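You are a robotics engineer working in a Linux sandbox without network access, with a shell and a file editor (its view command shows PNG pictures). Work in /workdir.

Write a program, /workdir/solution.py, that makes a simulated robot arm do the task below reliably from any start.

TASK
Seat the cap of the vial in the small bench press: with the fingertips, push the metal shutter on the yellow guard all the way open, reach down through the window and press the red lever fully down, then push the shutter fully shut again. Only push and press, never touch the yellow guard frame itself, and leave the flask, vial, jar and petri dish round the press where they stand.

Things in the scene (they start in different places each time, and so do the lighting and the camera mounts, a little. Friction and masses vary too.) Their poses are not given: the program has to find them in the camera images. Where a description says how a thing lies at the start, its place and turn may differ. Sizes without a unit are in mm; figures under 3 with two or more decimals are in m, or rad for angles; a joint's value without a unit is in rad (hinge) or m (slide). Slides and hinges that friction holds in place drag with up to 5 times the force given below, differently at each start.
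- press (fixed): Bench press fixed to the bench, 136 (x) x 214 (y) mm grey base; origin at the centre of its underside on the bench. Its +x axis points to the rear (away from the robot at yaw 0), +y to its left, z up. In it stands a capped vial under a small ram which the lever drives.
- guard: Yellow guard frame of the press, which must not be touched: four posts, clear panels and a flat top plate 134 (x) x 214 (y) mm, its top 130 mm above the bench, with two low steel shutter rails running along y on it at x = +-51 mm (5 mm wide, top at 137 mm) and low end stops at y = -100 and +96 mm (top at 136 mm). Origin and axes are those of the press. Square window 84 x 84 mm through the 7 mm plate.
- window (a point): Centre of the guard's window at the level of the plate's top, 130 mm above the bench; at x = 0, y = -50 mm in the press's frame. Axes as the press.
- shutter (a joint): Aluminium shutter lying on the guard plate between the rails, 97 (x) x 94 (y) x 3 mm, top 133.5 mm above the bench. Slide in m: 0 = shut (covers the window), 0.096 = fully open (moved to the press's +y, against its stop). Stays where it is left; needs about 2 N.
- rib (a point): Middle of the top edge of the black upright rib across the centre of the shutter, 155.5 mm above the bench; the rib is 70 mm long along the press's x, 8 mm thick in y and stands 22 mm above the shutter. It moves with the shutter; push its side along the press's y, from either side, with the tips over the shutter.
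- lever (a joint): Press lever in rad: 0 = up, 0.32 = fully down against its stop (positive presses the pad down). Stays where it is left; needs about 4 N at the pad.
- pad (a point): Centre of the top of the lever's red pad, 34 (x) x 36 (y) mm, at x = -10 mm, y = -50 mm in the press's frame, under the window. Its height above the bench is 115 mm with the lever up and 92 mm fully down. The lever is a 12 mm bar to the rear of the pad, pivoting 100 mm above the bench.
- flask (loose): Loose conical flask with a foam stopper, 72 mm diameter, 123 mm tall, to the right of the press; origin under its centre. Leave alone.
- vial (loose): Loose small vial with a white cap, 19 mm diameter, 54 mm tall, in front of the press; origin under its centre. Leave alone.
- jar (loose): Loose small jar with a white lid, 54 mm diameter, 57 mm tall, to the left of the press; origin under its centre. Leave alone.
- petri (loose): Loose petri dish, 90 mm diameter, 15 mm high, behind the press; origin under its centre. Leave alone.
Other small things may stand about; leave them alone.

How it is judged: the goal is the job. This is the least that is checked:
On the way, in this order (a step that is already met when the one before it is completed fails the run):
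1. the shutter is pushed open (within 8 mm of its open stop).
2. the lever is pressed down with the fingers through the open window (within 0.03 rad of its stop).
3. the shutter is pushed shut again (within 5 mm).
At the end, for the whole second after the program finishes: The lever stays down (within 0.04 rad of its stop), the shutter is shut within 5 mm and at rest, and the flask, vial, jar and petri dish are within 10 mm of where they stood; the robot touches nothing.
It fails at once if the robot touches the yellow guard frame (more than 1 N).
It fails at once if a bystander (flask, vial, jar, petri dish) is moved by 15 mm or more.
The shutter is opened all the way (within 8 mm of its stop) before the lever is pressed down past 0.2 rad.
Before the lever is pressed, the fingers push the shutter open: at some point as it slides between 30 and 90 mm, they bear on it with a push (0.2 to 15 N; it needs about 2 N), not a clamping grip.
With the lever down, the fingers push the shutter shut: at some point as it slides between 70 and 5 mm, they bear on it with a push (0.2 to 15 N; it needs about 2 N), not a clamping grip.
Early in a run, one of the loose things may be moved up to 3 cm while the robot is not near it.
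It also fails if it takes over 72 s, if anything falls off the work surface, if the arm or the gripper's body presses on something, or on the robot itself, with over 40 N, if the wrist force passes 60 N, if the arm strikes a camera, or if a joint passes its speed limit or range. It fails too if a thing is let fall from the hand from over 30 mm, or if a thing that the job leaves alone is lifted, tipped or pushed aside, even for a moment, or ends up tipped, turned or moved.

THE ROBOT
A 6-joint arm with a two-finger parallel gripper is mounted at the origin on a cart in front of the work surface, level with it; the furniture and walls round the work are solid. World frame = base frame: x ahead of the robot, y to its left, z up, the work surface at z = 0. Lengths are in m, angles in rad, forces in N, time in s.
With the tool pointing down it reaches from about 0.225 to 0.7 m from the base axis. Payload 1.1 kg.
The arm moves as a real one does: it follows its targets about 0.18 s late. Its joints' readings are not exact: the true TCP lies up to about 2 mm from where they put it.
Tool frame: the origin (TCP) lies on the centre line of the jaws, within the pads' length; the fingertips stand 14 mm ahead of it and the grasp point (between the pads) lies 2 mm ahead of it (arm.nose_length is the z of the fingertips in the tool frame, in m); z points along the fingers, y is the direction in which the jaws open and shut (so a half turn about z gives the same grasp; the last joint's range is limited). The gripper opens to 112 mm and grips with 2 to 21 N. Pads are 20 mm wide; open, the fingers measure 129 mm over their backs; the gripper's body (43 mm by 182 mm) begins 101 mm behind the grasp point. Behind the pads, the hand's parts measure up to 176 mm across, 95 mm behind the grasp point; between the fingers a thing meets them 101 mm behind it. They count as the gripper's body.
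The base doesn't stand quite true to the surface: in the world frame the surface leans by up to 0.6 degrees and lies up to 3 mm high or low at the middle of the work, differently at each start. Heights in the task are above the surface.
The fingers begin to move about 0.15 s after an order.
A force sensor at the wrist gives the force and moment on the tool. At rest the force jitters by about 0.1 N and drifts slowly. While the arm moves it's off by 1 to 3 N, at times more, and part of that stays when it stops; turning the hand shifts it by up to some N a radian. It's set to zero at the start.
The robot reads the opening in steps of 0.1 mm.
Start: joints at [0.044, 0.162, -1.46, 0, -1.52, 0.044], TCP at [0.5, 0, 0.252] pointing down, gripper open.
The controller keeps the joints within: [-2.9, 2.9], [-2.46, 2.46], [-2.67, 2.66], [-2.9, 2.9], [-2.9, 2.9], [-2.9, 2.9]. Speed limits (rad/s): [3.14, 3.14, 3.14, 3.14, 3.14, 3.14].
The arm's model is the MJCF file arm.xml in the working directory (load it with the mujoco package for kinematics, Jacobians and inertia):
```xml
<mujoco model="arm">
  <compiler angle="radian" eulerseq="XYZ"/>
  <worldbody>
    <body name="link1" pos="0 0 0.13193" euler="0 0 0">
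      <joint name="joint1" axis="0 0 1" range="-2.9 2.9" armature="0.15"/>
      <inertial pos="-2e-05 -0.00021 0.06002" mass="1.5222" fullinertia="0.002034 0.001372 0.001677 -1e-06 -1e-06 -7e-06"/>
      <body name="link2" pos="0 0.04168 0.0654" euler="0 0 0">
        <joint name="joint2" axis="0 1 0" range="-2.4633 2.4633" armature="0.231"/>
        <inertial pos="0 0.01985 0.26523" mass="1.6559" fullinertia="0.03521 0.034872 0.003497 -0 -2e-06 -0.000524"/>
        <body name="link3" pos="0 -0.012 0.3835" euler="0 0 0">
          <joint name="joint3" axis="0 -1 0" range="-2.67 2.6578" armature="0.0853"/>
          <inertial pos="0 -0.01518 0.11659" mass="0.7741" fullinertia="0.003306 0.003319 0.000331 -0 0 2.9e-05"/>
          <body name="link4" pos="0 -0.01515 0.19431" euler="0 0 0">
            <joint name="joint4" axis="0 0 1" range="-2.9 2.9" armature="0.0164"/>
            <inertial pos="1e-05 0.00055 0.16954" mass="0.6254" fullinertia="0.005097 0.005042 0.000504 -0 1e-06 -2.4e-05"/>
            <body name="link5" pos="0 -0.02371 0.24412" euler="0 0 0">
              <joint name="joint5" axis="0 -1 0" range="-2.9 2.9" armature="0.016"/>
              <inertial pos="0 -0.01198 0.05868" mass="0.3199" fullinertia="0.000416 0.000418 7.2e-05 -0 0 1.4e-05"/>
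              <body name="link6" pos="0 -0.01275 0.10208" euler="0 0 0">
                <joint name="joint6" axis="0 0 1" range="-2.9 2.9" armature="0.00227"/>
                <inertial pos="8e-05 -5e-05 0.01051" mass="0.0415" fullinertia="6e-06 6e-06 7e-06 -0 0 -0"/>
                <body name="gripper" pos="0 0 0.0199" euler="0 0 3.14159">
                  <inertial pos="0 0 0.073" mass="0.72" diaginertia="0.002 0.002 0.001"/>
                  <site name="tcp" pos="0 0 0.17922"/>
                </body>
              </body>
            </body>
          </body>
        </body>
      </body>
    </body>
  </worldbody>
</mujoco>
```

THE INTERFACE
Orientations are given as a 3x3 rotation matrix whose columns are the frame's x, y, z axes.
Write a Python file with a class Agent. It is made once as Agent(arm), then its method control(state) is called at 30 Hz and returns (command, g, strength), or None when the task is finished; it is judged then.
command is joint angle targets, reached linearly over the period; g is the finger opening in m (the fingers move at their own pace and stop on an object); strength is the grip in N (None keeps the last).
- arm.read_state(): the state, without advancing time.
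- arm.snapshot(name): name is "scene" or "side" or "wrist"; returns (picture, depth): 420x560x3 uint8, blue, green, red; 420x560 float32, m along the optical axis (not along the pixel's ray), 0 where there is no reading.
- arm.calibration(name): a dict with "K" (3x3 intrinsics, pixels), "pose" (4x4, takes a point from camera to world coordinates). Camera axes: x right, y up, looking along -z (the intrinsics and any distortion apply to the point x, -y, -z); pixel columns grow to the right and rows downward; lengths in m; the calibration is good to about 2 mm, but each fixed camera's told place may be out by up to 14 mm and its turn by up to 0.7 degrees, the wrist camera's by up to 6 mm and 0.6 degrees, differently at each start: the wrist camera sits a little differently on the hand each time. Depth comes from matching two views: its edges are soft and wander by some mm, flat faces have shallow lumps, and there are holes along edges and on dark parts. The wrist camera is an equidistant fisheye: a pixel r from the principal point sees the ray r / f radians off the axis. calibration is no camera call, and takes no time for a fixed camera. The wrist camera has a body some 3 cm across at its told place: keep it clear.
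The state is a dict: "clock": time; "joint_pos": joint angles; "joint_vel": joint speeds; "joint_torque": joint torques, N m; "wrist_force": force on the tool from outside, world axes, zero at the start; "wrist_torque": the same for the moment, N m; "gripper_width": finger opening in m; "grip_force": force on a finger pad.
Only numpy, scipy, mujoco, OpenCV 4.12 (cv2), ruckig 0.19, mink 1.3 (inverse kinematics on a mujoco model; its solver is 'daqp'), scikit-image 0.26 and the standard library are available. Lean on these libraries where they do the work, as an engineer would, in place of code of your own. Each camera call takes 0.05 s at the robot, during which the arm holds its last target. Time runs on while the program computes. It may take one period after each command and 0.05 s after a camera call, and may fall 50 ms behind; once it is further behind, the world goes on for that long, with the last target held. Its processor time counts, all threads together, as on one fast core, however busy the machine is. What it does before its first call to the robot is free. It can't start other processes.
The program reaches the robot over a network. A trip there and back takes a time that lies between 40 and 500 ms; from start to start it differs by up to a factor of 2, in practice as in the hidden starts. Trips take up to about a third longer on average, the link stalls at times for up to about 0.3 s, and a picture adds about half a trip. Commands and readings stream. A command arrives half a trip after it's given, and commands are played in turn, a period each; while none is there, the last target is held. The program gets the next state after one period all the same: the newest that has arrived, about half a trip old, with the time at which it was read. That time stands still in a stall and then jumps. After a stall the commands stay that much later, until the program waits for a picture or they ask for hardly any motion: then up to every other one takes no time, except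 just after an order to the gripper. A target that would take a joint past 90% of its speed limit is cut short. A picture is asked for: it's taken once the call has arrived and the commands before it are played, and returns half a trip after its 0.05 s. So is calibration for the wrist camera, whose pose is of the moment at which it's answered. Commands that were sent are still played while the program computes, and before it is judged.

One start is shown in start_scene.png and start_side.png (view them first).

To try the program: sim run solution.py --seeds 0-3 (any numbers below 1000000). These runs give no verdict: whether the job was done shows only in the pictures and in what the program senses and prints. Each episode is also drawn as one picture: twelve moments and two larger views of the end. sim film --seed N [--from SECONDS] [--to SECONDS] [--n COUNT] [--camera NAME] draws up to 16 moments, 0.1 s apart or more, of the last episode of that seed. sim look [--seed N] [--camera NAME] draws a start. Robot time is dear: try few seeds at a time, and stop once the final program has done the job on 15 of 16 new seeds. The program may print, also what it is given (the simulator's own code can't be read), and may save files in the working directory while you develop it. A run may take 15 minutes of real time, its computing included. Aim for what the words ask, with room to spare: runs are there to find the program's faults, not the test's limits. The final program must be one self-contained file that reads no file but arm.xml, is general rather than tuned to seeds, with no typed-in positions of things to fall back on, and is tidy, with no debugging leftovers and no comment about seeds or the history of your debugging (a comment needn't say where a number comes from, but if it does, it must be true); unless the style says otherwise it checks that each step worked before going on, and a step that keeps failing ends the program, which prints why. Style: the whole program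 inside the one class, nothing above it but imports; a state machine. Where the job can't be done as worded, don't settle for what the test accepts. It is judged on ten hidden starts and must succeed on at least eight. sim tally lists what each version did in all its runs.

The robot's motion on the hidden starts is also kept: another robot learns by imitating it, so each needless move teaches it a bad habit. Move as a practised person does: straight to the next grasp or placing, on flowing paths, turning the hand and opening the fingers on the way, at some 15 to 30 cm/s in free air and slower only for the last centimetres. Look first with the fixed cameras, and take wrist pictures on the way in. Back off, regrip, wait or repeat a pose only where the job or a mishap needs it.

View /workdir/start_scene.png

View /workdir/start_side.png

```bash
cd /workdir; ls -la; cat arm.xml | head -5; sim --help; nproc; which python python3
```

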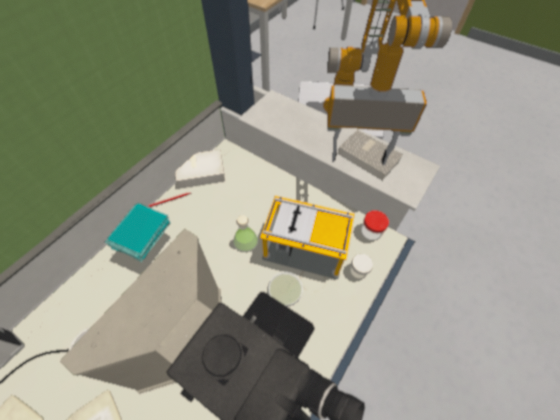

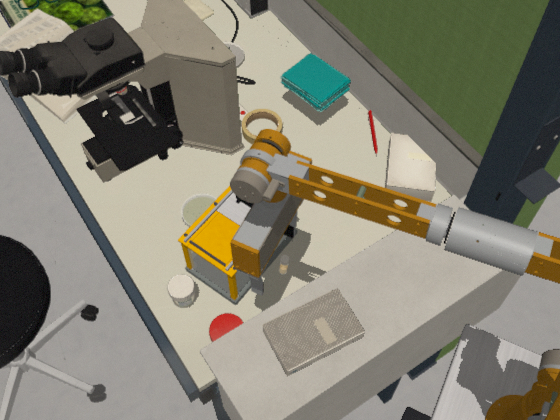

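```text
total 664
drwxr-xr-x  3 agent agent   4096 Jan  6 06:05 .
drwxr-xr-x 23 root  root    4096 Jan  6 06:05 ..
-rw-r--r--  1 agent agent   2055 Jan  1  1970 arm.xml
drwxr-xr-x  2 agent agent   4096 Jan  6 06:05 pics
-rw-r--r--  1 agent agent 267618 Jan  1  1970 start_scene.png
-rw-r--r--  1 agent agent 389711 Jan  1  1970 start_side.png
<mujoco model="arm">
  <compiler angle="radian" eulerseq="XYZ"/>
  <worldbody>
    <body name="link1" pos="0 0 0.13193" euler="0 0 0">
      <joint name="joint1" axis="0 0 1" range="-2.9 2.9" armature="0.15"/>
usage: sim [-h] {run,look,film,tally} ...

positional arguments:
  {run,look,film,tally}

options:
  -h, --help            show this help message and exit
4
/bin/python
/bin/python3
```

```bash
cd /workdir; for c in run look film tally; do sim $c --help; done; ls pics; for s in 1 2 3; do sim look --seed $s; done; sim look --seed 1 --camera wrist; python -c "import matplotlib; print('mpl')"
```

```text
usage: sim run [-h] [--seeds SEEDS] [--film] program

positional arguments:
  program

options:
  -h, --help     show this help message and exit
  --seeds SEEDS
  --film
usage: sim look [-h] [--seed SEED] [--camera CAMERA]

options:
  -h, --help       show this help message and exit
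  --seed SEED
  --camera CAMERA
usage: sim film [-h] [--seed SEED] [--from START] [--to STOP] [--n N]
                [--camera CAMERA]

options:
  -h, --help       show this help message and exit
  --seed SEED
  --from START
  --to STOP
  --n N
  --camera CAMERA
usage: sim tally [-h] [program]

positional arguments:
  program

options:
  -h, --help  show this help message and exit
picture: /workdir/pics/look_1.png
picture: /workdir/pics/look_2.png
picture: /workdir/pics/look_3.png
picture: /workdir/pics/look_4.png
Traceback (most recent call last):
  File "<string>", line 1, in <module>
    import matplotlib; print('mpl')
    ^^^^^^^^^^^^^^^^^
ModuleNotFoundError: No module named 'matplotlib'
```

View /workdir/pics/look_1.png

View /workdir/pics/look_2.png

View /workdir/pics/look_3.png

View /workdir/pics/look_4.png

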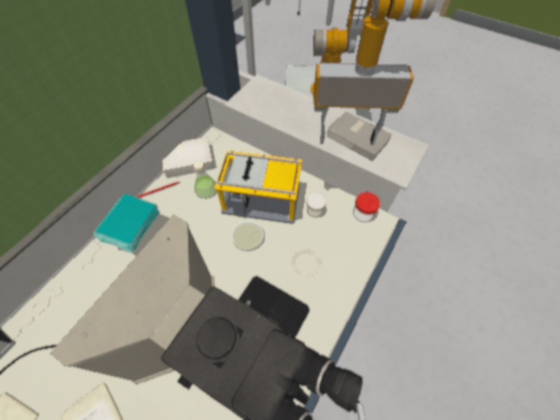

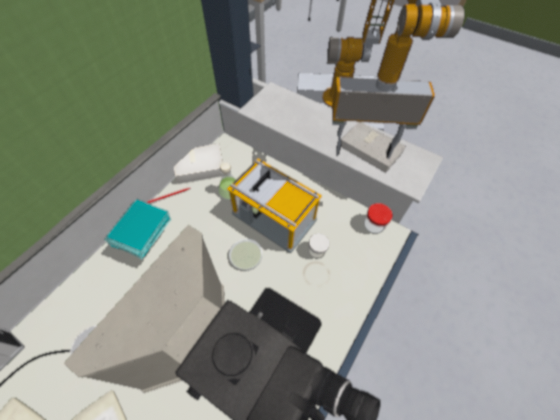

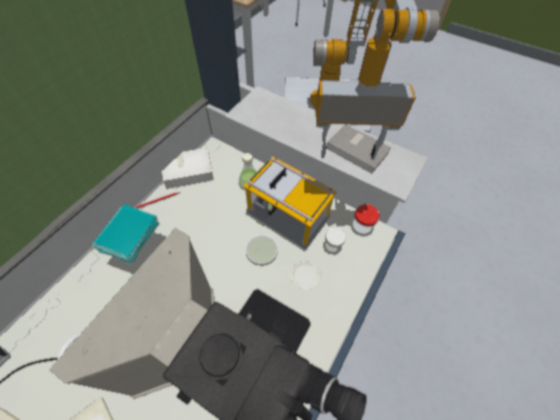

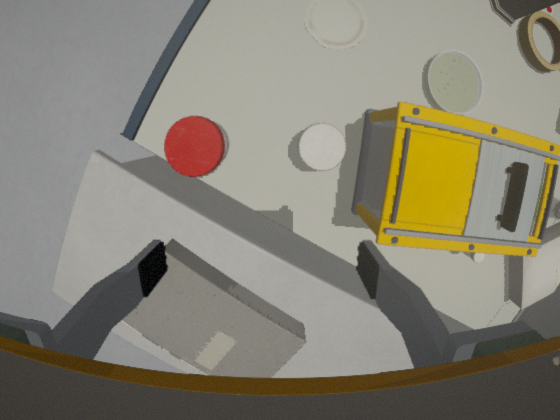

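```bash
cd /workdir; mkdir -p data; cat > probe.py <<'E'
import numpy as np, pickle, os, time
class Agent:
    def __init__(s, arm):
        s.arm=arm
    def control(s, st):
        a=s.arm; d={'st':st}
        print(st, a.nose_length, [x for x in dir(a) if not x.startswith('_')])
        for n in ('scene','side','wrist'):
            d[n]=a.snapshot(n); t=a.read_state()['clock']; d[n+'_cal']=a.calibration(n)
            print(n,t,a.read_state()['clock'], d[n+'_cal'])
        k=len(os.listdir('data'))
        pickle.dump(d,open('data/p%d_%d.pkl'%(k,int(time.time()*1000)%100000),'wb'))
        return None
E
sim run probe.py --seeds 0-5; ls data
```

```text
seed 0: ran (1.7 s)
  peaks (forces smoothed over 0.04 s; joint_speed as a share of its limit): {'wrist_N': 0.05, 'joint_speed': 0.0}
  printed:
    {'clock': 0.0, 'joint_pos': array([ 0.04634417,  0.16150222, -1.46652394,  0.00286784, -1.51754357,
            0.04378869]), 'joint_vel': array([ 3.87644209e-03, -4.99150508e-04, -7.87263517e-04, -1.49641861e-03,
            2.05973808e-06, -1.30719029e-03]), 'joint_torque': array([-4.32765504e-02, -1.19182617e+01,  7.71674358e+00, -4.46757948e-01,
           -1.22225965e-01,  5.92854353e-03]), 'wrist_force': array([0., 0., 0.]), 'wrist_torque': array([-3.29137431e-05, -4.63106880e-04,  2.80138168e-04]), 'grip_force': 0.0, 'gripper_width': 0.11161599999999999} 0.014 ['IKError', 'calibration', 'nose_length', 'read_state', 'snapshot']
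    scene 0.0917 0.0917 {'K': array([[327.94859519,   0.        , 275.43782978],
           [  0.        , 327.94859519, 204.94095212],
           [  0.        ,   0.        ,   1.        ]]), 'pose': array([[-3.94284323e-02, -8.19515010e-01,  5.71699700e-01,
             1.04811743e+00],
           [ 9.99222312e-01, -3.25731621e-02,  2.22207115e-02,
            -1.72630948e-01],
           [ 4.11860338e-04,  5.72131224e-01,  8.20161992e-01,
             8.22329985e-01],
           [ 0.00000000e+00,  0.00000000e+00,  0.00000000e+00,
             1.00000000e+00]])}
    side 0.2167 0.2167 {'K': array([[652.68065296,   0.        , 280.28228167],
           [  0.        , 652.68065296, 206.23994965],
           [  0.        ,   0.        ,   1.        ]]), 'pose': array([[-0.90156814,  0.35435072, -0.24821451,  0.24227691],
           [-0.43259399, -0.74645552,  0.50563484,  0.47996462],
           [-0.00610902,  0.56324037,  0.82627052,  1.20184898],
           [ 0.        ,  0.        ,  0.        ,  1.        ]])}
    wrist 0.3333 0.375 {'K': array([[325.1922621 ,   0.        , 282.54372759],
           [  0.        , 325.1922621 , 206.84437968],
           [  0.        ,   0.        ,   1.        ]]), 'pose': array([[ 0.00226501,  0.97049554,  0.24110844,  0.56874481],
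           [-0.9999919 ,  0.00300067, -0.00268403, -0.00851968],
           [-0.00332832, -0.24110041,  0.97049447,  0.40941291],
           [ 0.        ,  0.        ,  0.        ,  1.        ]])}
seed 1: ran (1.8 s)
  peaks (forces smoothed over 0.04 s; joint_speed as a share of its limit): {'wrist_N': 0.01, 'joint_speed': 0.0}
  printed:
    {'clock': 0.0, 'joint_pos': array([ 0.04382995,  0.16472238, -1.45996711,  0.00289858, -1.52347607,
            0.04382928]), 'joint_vel': array([-3.94646902e-05,  2.43862580e-04, -6.06405796e-04, -9.81911311e-05,
            1.30128782e-03,  9.15313465e-04]), 'joint_torque': array([ 9.24247624e-03, -9.78045402e+00,  9.06682558e+00, -4.47858125e-01,
            6.14045715e-02,  1.37872849e-02]), 'wrist_force': array([0., 0., 0.]), 'wrist_torque': array([0.00536767, 0.00357824, 0.0020226 ]), 'grip_force': 0.0, 'gripper_width': 0.11161599999999999} 0.014 ['IKError', 'calibration', 'nose_length', 'read_state', 'snapshot']
    scene 0.1167 0.1167 {'K': array([[327.94859519,   0.        , 275.43782978],
           [  0.        , 327.94859519, 204.94095212],
           [  0.        ,   0.        ,   1.        ]]), 'pose': array([[-0.05078321, -0.83741194,  0.54420797,  1.07433455],
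           [ 0.99869514, -0.04552357,  0.02314366, -0.14688699],
           [ 0.00539352,  0.54467316,  0.83863106,  0.81051955],
           [ 0.        ,  0.        ,  0.        ,  1.        ]])}
    side 0.2667 0.2667 {'K': array([[652.68065296,   0.        , 280.28228167],
           [  0.        , 652.68065296, 206.23994965],
           [  0.        ,   0.        ,   1.        ]]), 'pose': array([[-0.91324435,  0.34127619, -0.22252039,  0.26998719],
           [-0.40734583, -0.75500655,  0.51384286,  0.49147291],
           [ 0.00735798,  0.55990684,  0.8285229 ,  1.22174378],
           [ 0.        ,  0.        ,  0.        ,  1.        ]])}
    wrist 0.4083 0.475 {'K': array([[325.1922621 ,   0.        , 282.54372759],
           [  0.        , 325.1922621 , 206.84437968],
           [  0.        ,   0.        ,   1.        ]]), 'pose': array([[-3.01689874e-04,  9.69880897e-01,  2.43579463e-01,
             5.69668255e-01],
           [-9.99994721e-01,  4.95426938e-04, -3.21124530e-03,
            -9.92542776e-03],
           [-3.23520130e-03, -2.43579146e-01,  9.69875628e-01,
             4.10508622e-01],
           [ 0.00000000e+00,  0.00000000e+00,  0.00000000e+00,
             1.00000000e+00]])}
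seed 2: ran (1.74 s)
  peaks (forces smoothed over 0.04 s; joint_speed as a share of its limit): {'wrist_N': 0.15, 'joint_speed': 0.0}
  printed:
    {'clock': 0.0, 'joint_pos': array([ 0.04640773,  0.16150382, -1.46652685,  0.00289749, -1.51762129,
            0.04383823]), 'joint_vel': array([-0.00011058, -0.00093723,  0.00100704, -0.00260488,  0.00039363,
           -0.00193255]), 'joint_torque': array([-5.39417015e-02, -1.19683372e+01,  7.71410337e+00, -4.47027799e-01,
           -1.23642022e-01, -1.06766830e-02]), 'wrist_force': array([0., 0., 0.]), 'wrist_torque': array([-8.23998563e-05,  7.79805482e-04,  5.88046208e-04]), 'grip_force': 0.0, 'gripper_width': 0.11161599999999999} 0.014 ['IKError', 'calibration', 'nose_length', 'read_state', 'snapshot']
    scene 0.1083 0.1083 {'K': array([[327.94859519,   0.        , 275.43782978],
           [  0.        , 327.94859519, 204.94095212],
           [  0.        ,   0.        ,   1.        ]]), 'pose': array([[-0.07603013, -0.83634819,  0.54290066,  1.03929997],
           [ 0.9968814 , -0.07530148,  0.02360425, -0.16760039],
           [ 0.02113985,  0.5430022 ,  0.83946514,  0.82065092],
           [ 0.        ,  0.        ,  0.        ,  1.        ]])}
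    side 0.2333 0.2333 {'K': array([[652.68065296,   0.        , 280.28228167],
           [  0.        , 652.68065296, 206.23994965],
           [  0.        ,   0.        ,   1.        ]]), 'pose': array([[-0.89797351,  0.35355012, -0.26200361,  0.2650241 ],
           [-0.43925188, -0.7559858 ,  0.48532799,  0.48223015],
           [-0.02648324,  0.55089726,  0.83415278,  1.21954624],
           [ 0.        ,  0.        ,  0.        ,  1.        ]])}
    wrist 0.3667 0.4167 {'K': array([[325.1922621 ,   0.        , 282.54372759],
           [  0.        , 325.1922621 , 206.84437968],
           [  0.        ,   0.        ,   1.        ]]), 'pose': array([[ 0.00219745,  0.97047547,  0.24118984,  0.56874276],
           [-0.99999212,  0.00292973, -0.00267755, -0.00854633],
           [-0.00330511, -0.24118206,  0.97047426,  0.409392  ],
           [ 0.        ,  0.        ,  0.        ,  1.        ]])}
seed 3: ran (1.73 s)
  peaks (forces smoothed over 0.04 s; joint_speed as a share of its limit): {'wrist_N': 0.47, 'joint_speed': 0.01}
  printed:
    {'clock': 0.0, 'joint_pos': array([ 0.04441105,  0.16474229, -1.46648053,  0.00288298, -1.51737663,
            0.04385633]), 'joint_vel': array([-0.00053476, -0.00889146,  0.01533575, -0.00298338,  0.00104462,
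           -0.00105061]), 'joint_torque': array([-1.49905211e-02, -9.98722002e+00,  7.64941763e+00, -4.31343514e-01,
           -3.03561212e-02, -2.13164090e-03]), 'wrist_force': array([0., 0., 0.]), 'wrist_torque': array([-0.00422567,  0.00066186,  0.00322133]), 'grip_force': 0.0, 'gripper_width': 0.11161599999999999} 0.014 ['IKError', 'calibration', 'nose_length', 'read_state', 'snapshot']
    scene 0.1 0.1 {'K': array([[327.94859519,   0.        , 275.43782978],
           [  0.        , 327.94859519, 204.94095212],
           [  0.        ,   0.        ,   1.        ]]), 'pose': array([[-0.05097367, -0.83584184,  0.54659867,  1.04470233],
           [ 0.99864799, -0.04824464,  0.01935582, -0.15080277],
           [ 0.01019205,  0.5468463 ,  0.83717098,  0.82752481],
           [ 0.        ,  0.        ,  0.        ,  1.        ]])}
    side 0.225 0.225 {'K': array([[652.68065296,   0.        , 280.28228167],
           [  0.        , 652.68065296, 206.23994965],
           [  0.        ,   0.        ,   1.        ]]), 'pose': array([[-0.87179992,  0.40854771, -0.27028442,  0.229472  ],
           [-0.4897905 , -0.7175452 ,  0.49521122,  0.48830518],
           [ 0.00837613,  0.56410784,  0.82565864,  1.21028468],
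           [ 0.        ,  0.        ,  0.        ,  1.        ]])}
    wrist 0.3583 0.4083 {'K': array([[325.1922621 ,   0.        , 282.54372759],
           [  0.        , 325.1922621 , 206.84437968],
           [  0.        ,   0.        ,   1.        ]]), 'pose': array([[ 3.11792828e-04,  9.69818256e-01,  2.43828739e-01,
             5.69479249e-01],
           [-9.99994841e-01,  1.08191351e-03, -3.02453378e-03,
            -9.56249196e-03],
           [-3.19704968e-03, -2.43826538e-01,  9.69813590e-01,
             4.07628750e-01],
           [ 0.00000000e+00,  0.00000000e+00,  0.00000000e+00,
             1.00000000e+00]])}
seed 4: ran (1.84 s)
  peaks (forces smoothed over 0.04 s; joint_speed as a share of its limit): {'wrist_N': 0.01, 'joint_speed': 0.0}
  printed:
    {'clock': 0.0, 'joint_pos': array([ 0.04339537,  0.16473243, -1.45996684,  0.00290371, -1.52365481,
            0.04375879]), 'joint_vel': array([-9.05668595e-06,  3.17629485e-04, -3.43734105e-05, -4.51482040e-04,
           -6.36491178e-04,  2.17215158e-04]), 'joint_torque': array([ 1.89201888e-02, -9.83638345e+00,  9.05076431e+00, -4.43993269e-01,
           -6.27654555e-02, -8.13980780e-03]), 'wrist_force': array([0., 0., 0.]), 'wrist_torque': array([ 0.0007496 , -0.001402  ,  0.00656069]), 'grip_force': 0.0, 'gripper_width': 0.11161599999999999} 0.014 ['IKError', 'calibration', 'nose_length', 'read_state', 'snapshot']
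    scene 0.125 0.125 {'K': array([[327.94859519,   0.        , 275.43782978],
           [  0.        , 327.94859519, 204.94095212],
           [  0.        ,   0.        ,   1.        ]]), 'pose': array([[-0.10014805, -0.83281562,  0.54441575,  1.06349918],
           [ 0.9949712 , -0.08472622,  0.05342077, -0.13855006],
           [ 0.00163663,  0.54702798,  0.83711272,  0.843631  ],
           [ 0.        ,  0.        ,  0.        ,  1.        ]])}
    side 0.2833 0.2833 {'K': array([[652.68065296,   0.        , 280.28228167],
           [  0.        , 652.68065296, 206.23994965],
           [  0.        ,   0.        ,   1.        ]]), 'pose': array([[-0.88152784,  0.39948083, -0.25164206,  0.25570714],
           [-0.47154457, -0.71837069,  0.51145799,  0.49147661],
           [ 0.02354538,  0.5695249 ,  0.82163678,  1.22413951],
           [ 0.        ,  0.        ,  0.        ,  1.        ]])}
    wrist 0.4417 0.5083 {'K': array([[325.1922621 ,   0.        , 282.54372759],
           [  0.        , 325.1922621 , 206.84437968],
           [  0.        ,   0.        ,   1.        ]]), 'pose': array([[-6.68933971e-04,  9.69835188e-01,  2.43760661e-01,
             5.69638216e-01],
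           [-9.99994561e-01,  1.38519891e-04, -3.29532991e-03,
            -1.01713534e-02],
           [-3.22969261e-03, -2.43761539e-01,  9.69829821e-01,
             4.10490736e-01],
           [ 0.00000000e+00,  0.00000000e+00,  0.00000000e+00,
             1.00000000e+00]])}
seed 5: ran (1.85 s)
  peaks (forces smoothed over 0.04 s; joint_speed as a share of its limit): {'wrist_N': 0.08, 'joint_speed': 0.0}
  printed:
    {'clock': 0.0, 'joint_pos': array([ 0.0463943 ,  0.16150306, -1.46652731,  0.00285348, -1.51750151,
            0.04346576]), 'joint_vel': array([ 0.00434119,  0.00077818, -0.00121637, -0.00010722,  0.00126558,
           -0.00233979]), 'joint_torque': array([-8.56253650e-02, -1.19906353e+01,  7.69770693e+00, -4.33679631e-01,
           -1.38208466e-01,  6.91368897e-03]), 'wrist_force': array([0., 0., 0.]), 'wrist_torque': array([-0.00631395, -0.00222068, -0.00053867]), 'grip_force': 0.0, 'gripper_width': 0.11161599999999999} 0.014 ['IKError', 'calibration', 'nose_length', 'read_state', 'snapshot']
    scene 0.125 0.125 {'K': array([[327.94859519,   0.        , 275.43782978],
           [  0.        , 327.94859519, 204.94095212],
           [  0.        ,   0.        ,   1.        ]]), 'pose': array([[-0.0646434 , -0.83239097,  0.55040577,  1.05884451],
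           [ 0.99790194, -0.05193251,  0.03866171, -0.14235915],
           [-0.0035977 ,  0.55175021,  0.83400166,  0.8170078 ],
           [ 0.        ,  0.        ,  0.        ,  1.        ]])}
    side 0.2833 0.2833 {'K': array([[652.68065296,   0.        , 280.28228167],
           [  0.        , 652.68065296, 206.23994965],
           [  0.        ,   0.        ,   1.        ]]), 'pose': array([[-0.90878732,  0.34257248, -0.23822198,  0.26665457],
           [-0.41682112, -0.77150333,  0.48066908,  0.46940867],
           [-0.01912505,  0.53612191,  0.84392389,  1.21471114],
           [ 0.        ,  0.        ,  0.        ,  1.        ]])}
    wrist 0.4417 0.5167 {'K': array([[325.1922621 ,   0.        , 282.54372759],
           [  0.        , 325.1922621 , 206.84437968],
           [  0.        ,   0.        ,   1.        ]]), 'pose': array([[ 0.00259935,  0.97050535,  0.24106557,  0.56876551],
           [-0.99999117,  0.00331848, -0.00257721, -0.00850036],
           [-0.00330117, -0.24105675,  0.97050541,  0.40940666],
           [ 0.        ,  0.        ,  0.        ,  1.        ]])}
6 run
p0_87868.pkl
p1_88578.pkl
p2_91908.pkl
p3_91911.pkl
p4_2587.pkl
p5_3200.pkl
```

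```bash
cd /workdir; cat > viz.py <<'E'
import numpy as np, pickle, glob, cv2
def cloud(dep,cal,fish):
    K=cal['K'];T=cal['pose']
    v,u=np.mgrid[:420,:560]
    x=(u-K[0,2])/K[0,0];y=(v-K[1,2])/K[1,1]
    if fish:
        r=np.hypot(x,y)+1e-9; s=np.tan(np.minimum(r,1.5))/r; x=x*s;y=y*s
    P=np.stack([x*dep,-y*dep,-dep],-1)
    return P@T[:3,:3].T+T[:3,3]
if __name__=='__main__':
  rows=[]
  for f in sorted(glob.glob('data/p*.pkl')):
    d=pickle.load(open(f,'rb'));row=[]
    for n in ('scene','side','wrist'):
        im,dep=d[n];P=cloud(dep,d[n+'_cal'],n=='wrist')
        h=cv2.applyColorMap(np.clip((P[...,2]+.02)/.22*255,0,255).astype(np.uint8),cv2.COLORMAP_TURBO);h[dep==0]=0
        row.append(np.vstack([im,h]))
        hsv=cv2.cvtColor(im,cv2.COLOR_BGR2HSV)
        m=(hsv[...,0]>18)&(hsv[...,0]<32)&(hsv[...,1]>150)&(dep>0)&(abs(P[...,2]-.13)<.025)
        print(f,n,m.sum(),np.median(P[m],0).round(4),np.median(hsv[m],0))
    cv2.imwrite(f.replace('.pkl','.png').split('_')[0]+'.png',np.hstack(row))
E
python viz.py
```

View /workdir/data/p0.png

View /workdir/data/p4.png

```text
data/p0_87868.pkl scene 1711 [ 0.5541 -0.0889  0.1236] [ 23. 242. 204.]
data/p0_87868.pkl side 1442 [ 0.5014 -0.0919  0.1303] [ 22.  255.  116.5]
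data/p0_87868.pkl wrist 16035 [ 0.5492 -0.0918  0.1301] [ 25. 255. 195.]
data/p1_88578.pkl scene 1474 [ 0.5408 -0.1645  0.1216] [ 24. 244. 235.]
data/p1_88578.pkl side 1371 [ 0.4808 -0.1483  0.1331] [ 25. 255. 242.]
data/p1_88578.pkl wrist 11978 [ 0.5265 -0.1559  0.1313] [ 25. 238. 195.]
data/p2_91908.pkl scene 1784 [ 0.568  -0.1505  0.1205] [ 22. 243. 216.]
data/p2_91908.pkl side 510 [ 0.5096 -0.1361  0.1212] [ 22. 238. 119.]
data/p2_91908.pkl wrist 12651 [ 0.5652 -0.1641  0.1291] [ 24. 255. 171.]
data/p3_91911.pkl scene 1704 [ 0.5934 -0.0997  0.1437] [ 24. 244. 232.]
data/p3_91911.pkl side 801 [ 0.5019 -0.0913  0.1189] [ 23. 255. 215.]
data/p3_91911.pkl wrist 16533 [ 0.5845 -0.0988  0.1358] [ 25. 255. 180.]
data/p4_2587.pkl scene 1738 [ 0.6484 -0.1669  0.1389] [ 26. 244. 228.]
data/p4_2587.pkl side 1096 [ 0.6579 -0.1438  0.1213] [ 24. 227. 209.]
data/p4_2587.pkl wrist 10664 [ 0.6447 -0.1566  0.1276] [ 27. 255. 176.]
data/p5_3200.pkl scene 2122 [ 0.6803 -0.1242  0.1305] [ 29. 244. 231.]
data/p5_3200.pkl side 2363 [ 0.6718 -0.0985  0.1308] [ 28. 255. 228.]
data/p5_3200.pkl wrist 10017 [ 0.6514 -0.124   0.126 ] [ 30. 255. 192.]
```

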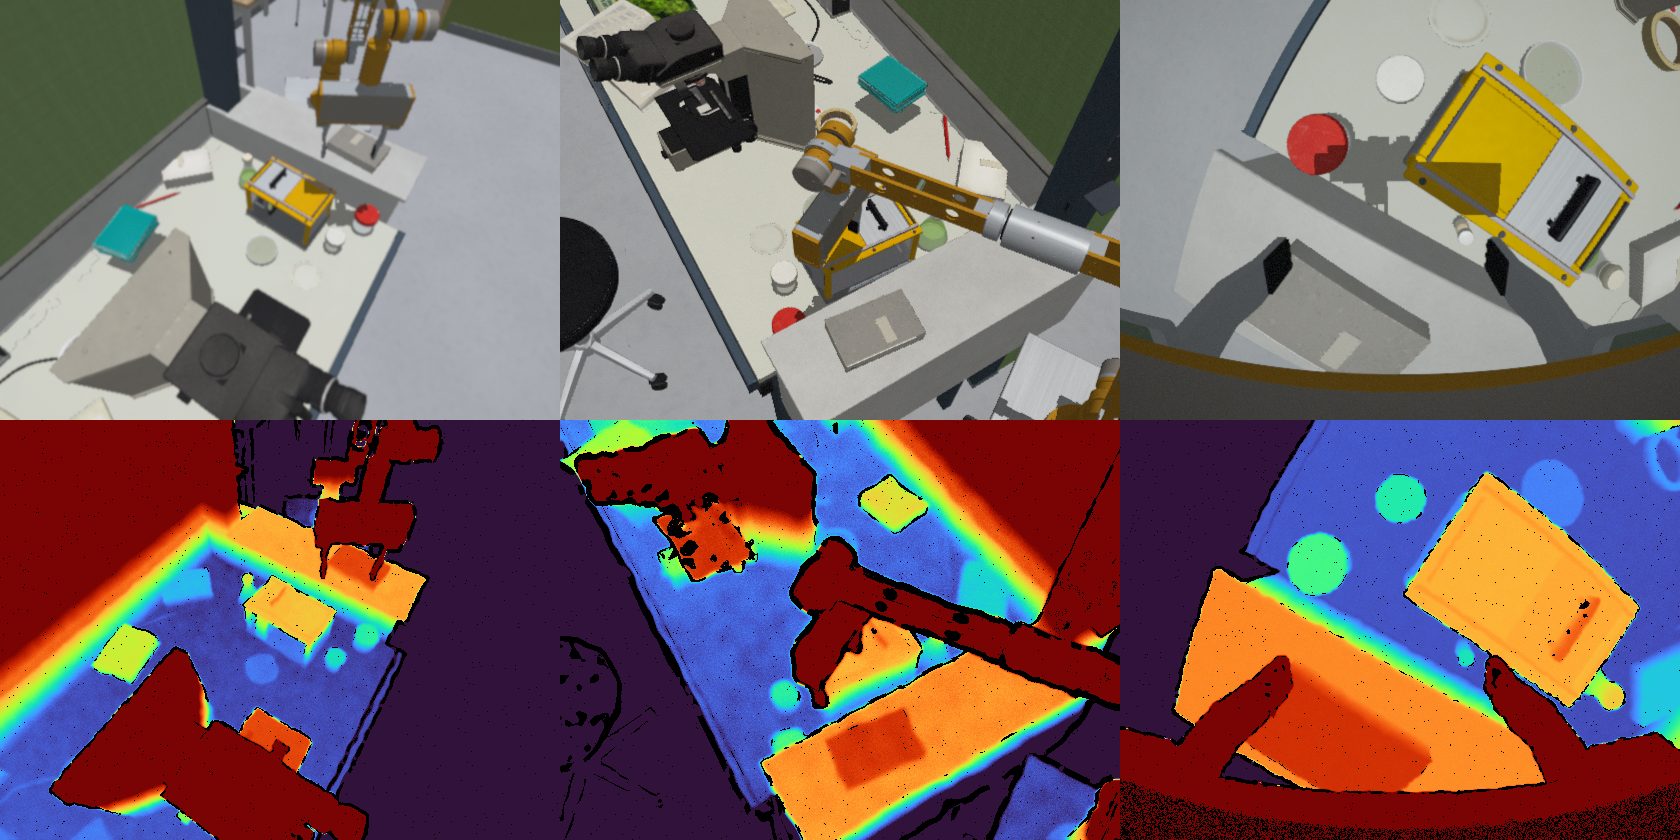

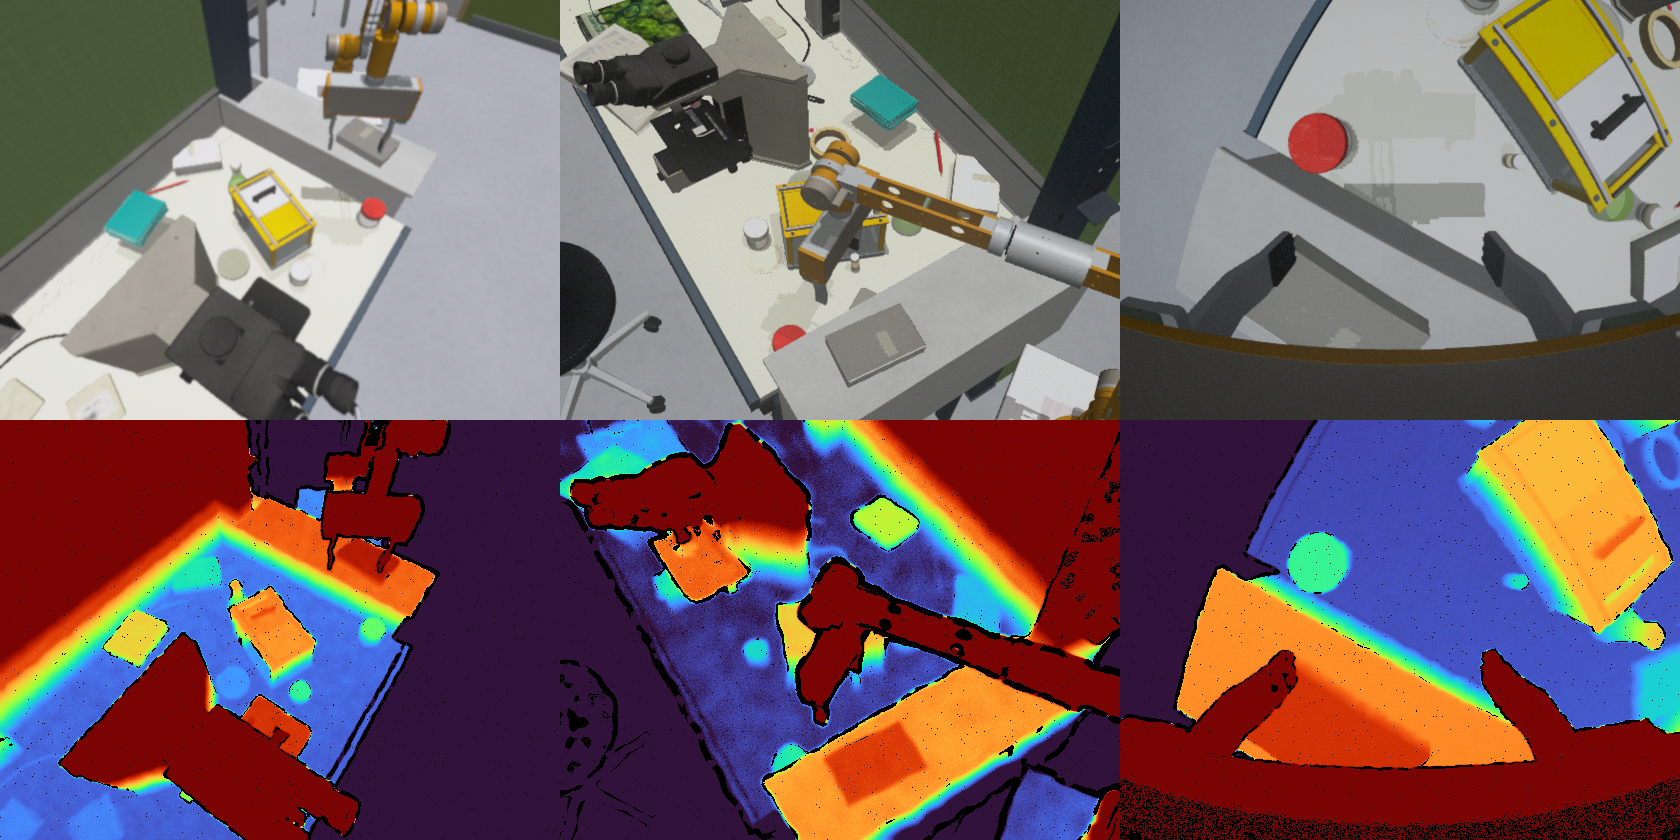

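```bash
cd /workdir; cat > v2.py <<'E'
from viz import *
ims=[]
for f in sorted(glob.glob('data/p*.pkl')):
    d=pickle.load(open(f,'rb'))
    H=np.full((400,400),-1.);C=np.zeros((400,400,3),np.uint8)
    for n in ('scene','side','wrist'):
        im,dep=d[n];P=cloud(dep,d[n+'_cal'],n=='wrist')
        m=dep>0;p=P[m];c=im[m];o=np.argsort(p[:,2]);p=p[o];c=c[o]
        r=((1.1-p[:,0])/.002).astype(int);k=((.3-p[:,1])/.002).astype(int);ok=(r>=0)&(r<400)&(k>=0)&(k<400)
        np.maximum.at(H,(r[ok],k[ok]),p[ok,2])
        hsv=cv2.cvtColor(im,cv2.COLOR_BGR2HSV)
        m=(hsv[...,0]>17)&(hsv[...,0]<36)&(hsv[...,1]>150)&(dep>0)&(abs(P[...,2]-.13)<.03)&(P[...,0]>.3)
        print(f,n,np.round(np.hstack(cv2.minAreaRect(P[m][:,:2].astype(np.float32)*1000)),1))
    h=cv2.applyColorMap(np.clip(H/.45*255,0,255).astype(np.uint8),cv2.COLORMAP_TURBO);h[H<-.1]=0
    for g in range(0,400,50): h[g,::3]=255;h[::3,g]=255
    ims.append(cv2.resize(h,None,fx=1.4,fy=1.4,interpolation=0))
cv2.imwrite('data/h.png',np.vstack([np.hstack(ims[:3]),np.hstack(ims[3:])]))
import mujoco
m=mujoco.MjModel.from_xml_path('arm.xml');D=mujoco.MjData(m);D.qpos[:]=d['st']['joint_pos'];mujoco.mj_forward(m,D)
T=np.eye(4);T[:3,:3]=D.site_xmat[0].reshape(3,3);T[:3,3]=D.site_xpos[0];print(T.round(4));print((np.linalg.inv(T)@d['wrist_cal']['pose']).round(4))
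E
python v2.py
```

View /workdir/data/h.png

View /workdir/data/p5.png

```text
data/p0_87868.pkl scene [ 522.7 -130.6  213.4  144.1   57.8]
data/p0_87868.pkl side [ 658.2 -230.8  225.1  500.7   54.5]
data/p0_87868.pkl wrist [ 522.1 -143.9  232.6  145.2   56.6]
data/p1_88578.pkl scene [ 521.4 -215.6  213.2  140.    84.1]
data/p1_88578.pkl side [ 511.5 -176.1  323.9  125.6   88.5]
data/p1_88578.pkl wrist [ 513.3 -225.   244.2  145.7   83.6]
data/p2_91908.pkl scene [ 541.9 -194.8  214.5  136.9   56.5]
data/p2_91908.pkl side [ 560.7 -189.8  223.2  146.6   62.1]
data/p2_91908.pkl wrist [ 542.5 -223.5  238.5  148.    56.8]
data/p3_91911.pkl scene [ 550.7 -141.6  225.9  152.    63.5]
data/p3_91911.pkl side [ 648.3 -204.1  230.   522.9   51.8]
data/p3_91911.pkl wrist [ 567.5 -156.3  235.3  147.5   63.8]
data/p4_2587.pkl scene [ 604.4 -191.7  212.7  140.1   39.3]
data/p4_2587.pkl side [ 618.3 -148.5  240.9  137.1    1.9]
data/p4_2587.pkl wrist [ 616.  -206.9  232.5  153.5   38.5]
data/p5_3200.pkl scene [ 647.2 -164.7  220.2  143.3   60.2]
data/p5_3200.pkl side [ 627.9 -159.8  578.3  250.4    0.9]
data/p5_3200.pkl wrist [ 655.9 -175.8  231.   151.3   59.7]
[[ 1.      0.0028 -0.0041  0.4986]
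 [ 0.0028 -1.      0.0027  0.0021]
 [-0.0041 -0.0027 -1.      0.2495]
 [ 0.      0.      0.      1.    ]]
[[-2.000e-04  9.715e-01  2.371e-01  6.950e-02]
 [ 1.000e+00  0.000e+00  6.000e-04  1.030e-02]
 [ 6.000e-04  2.371e-01 -9.715e-01 -1.603e-01]
 [ 0.000e+00  0.000e+00  0.000e+00  1.000e+00]]
```

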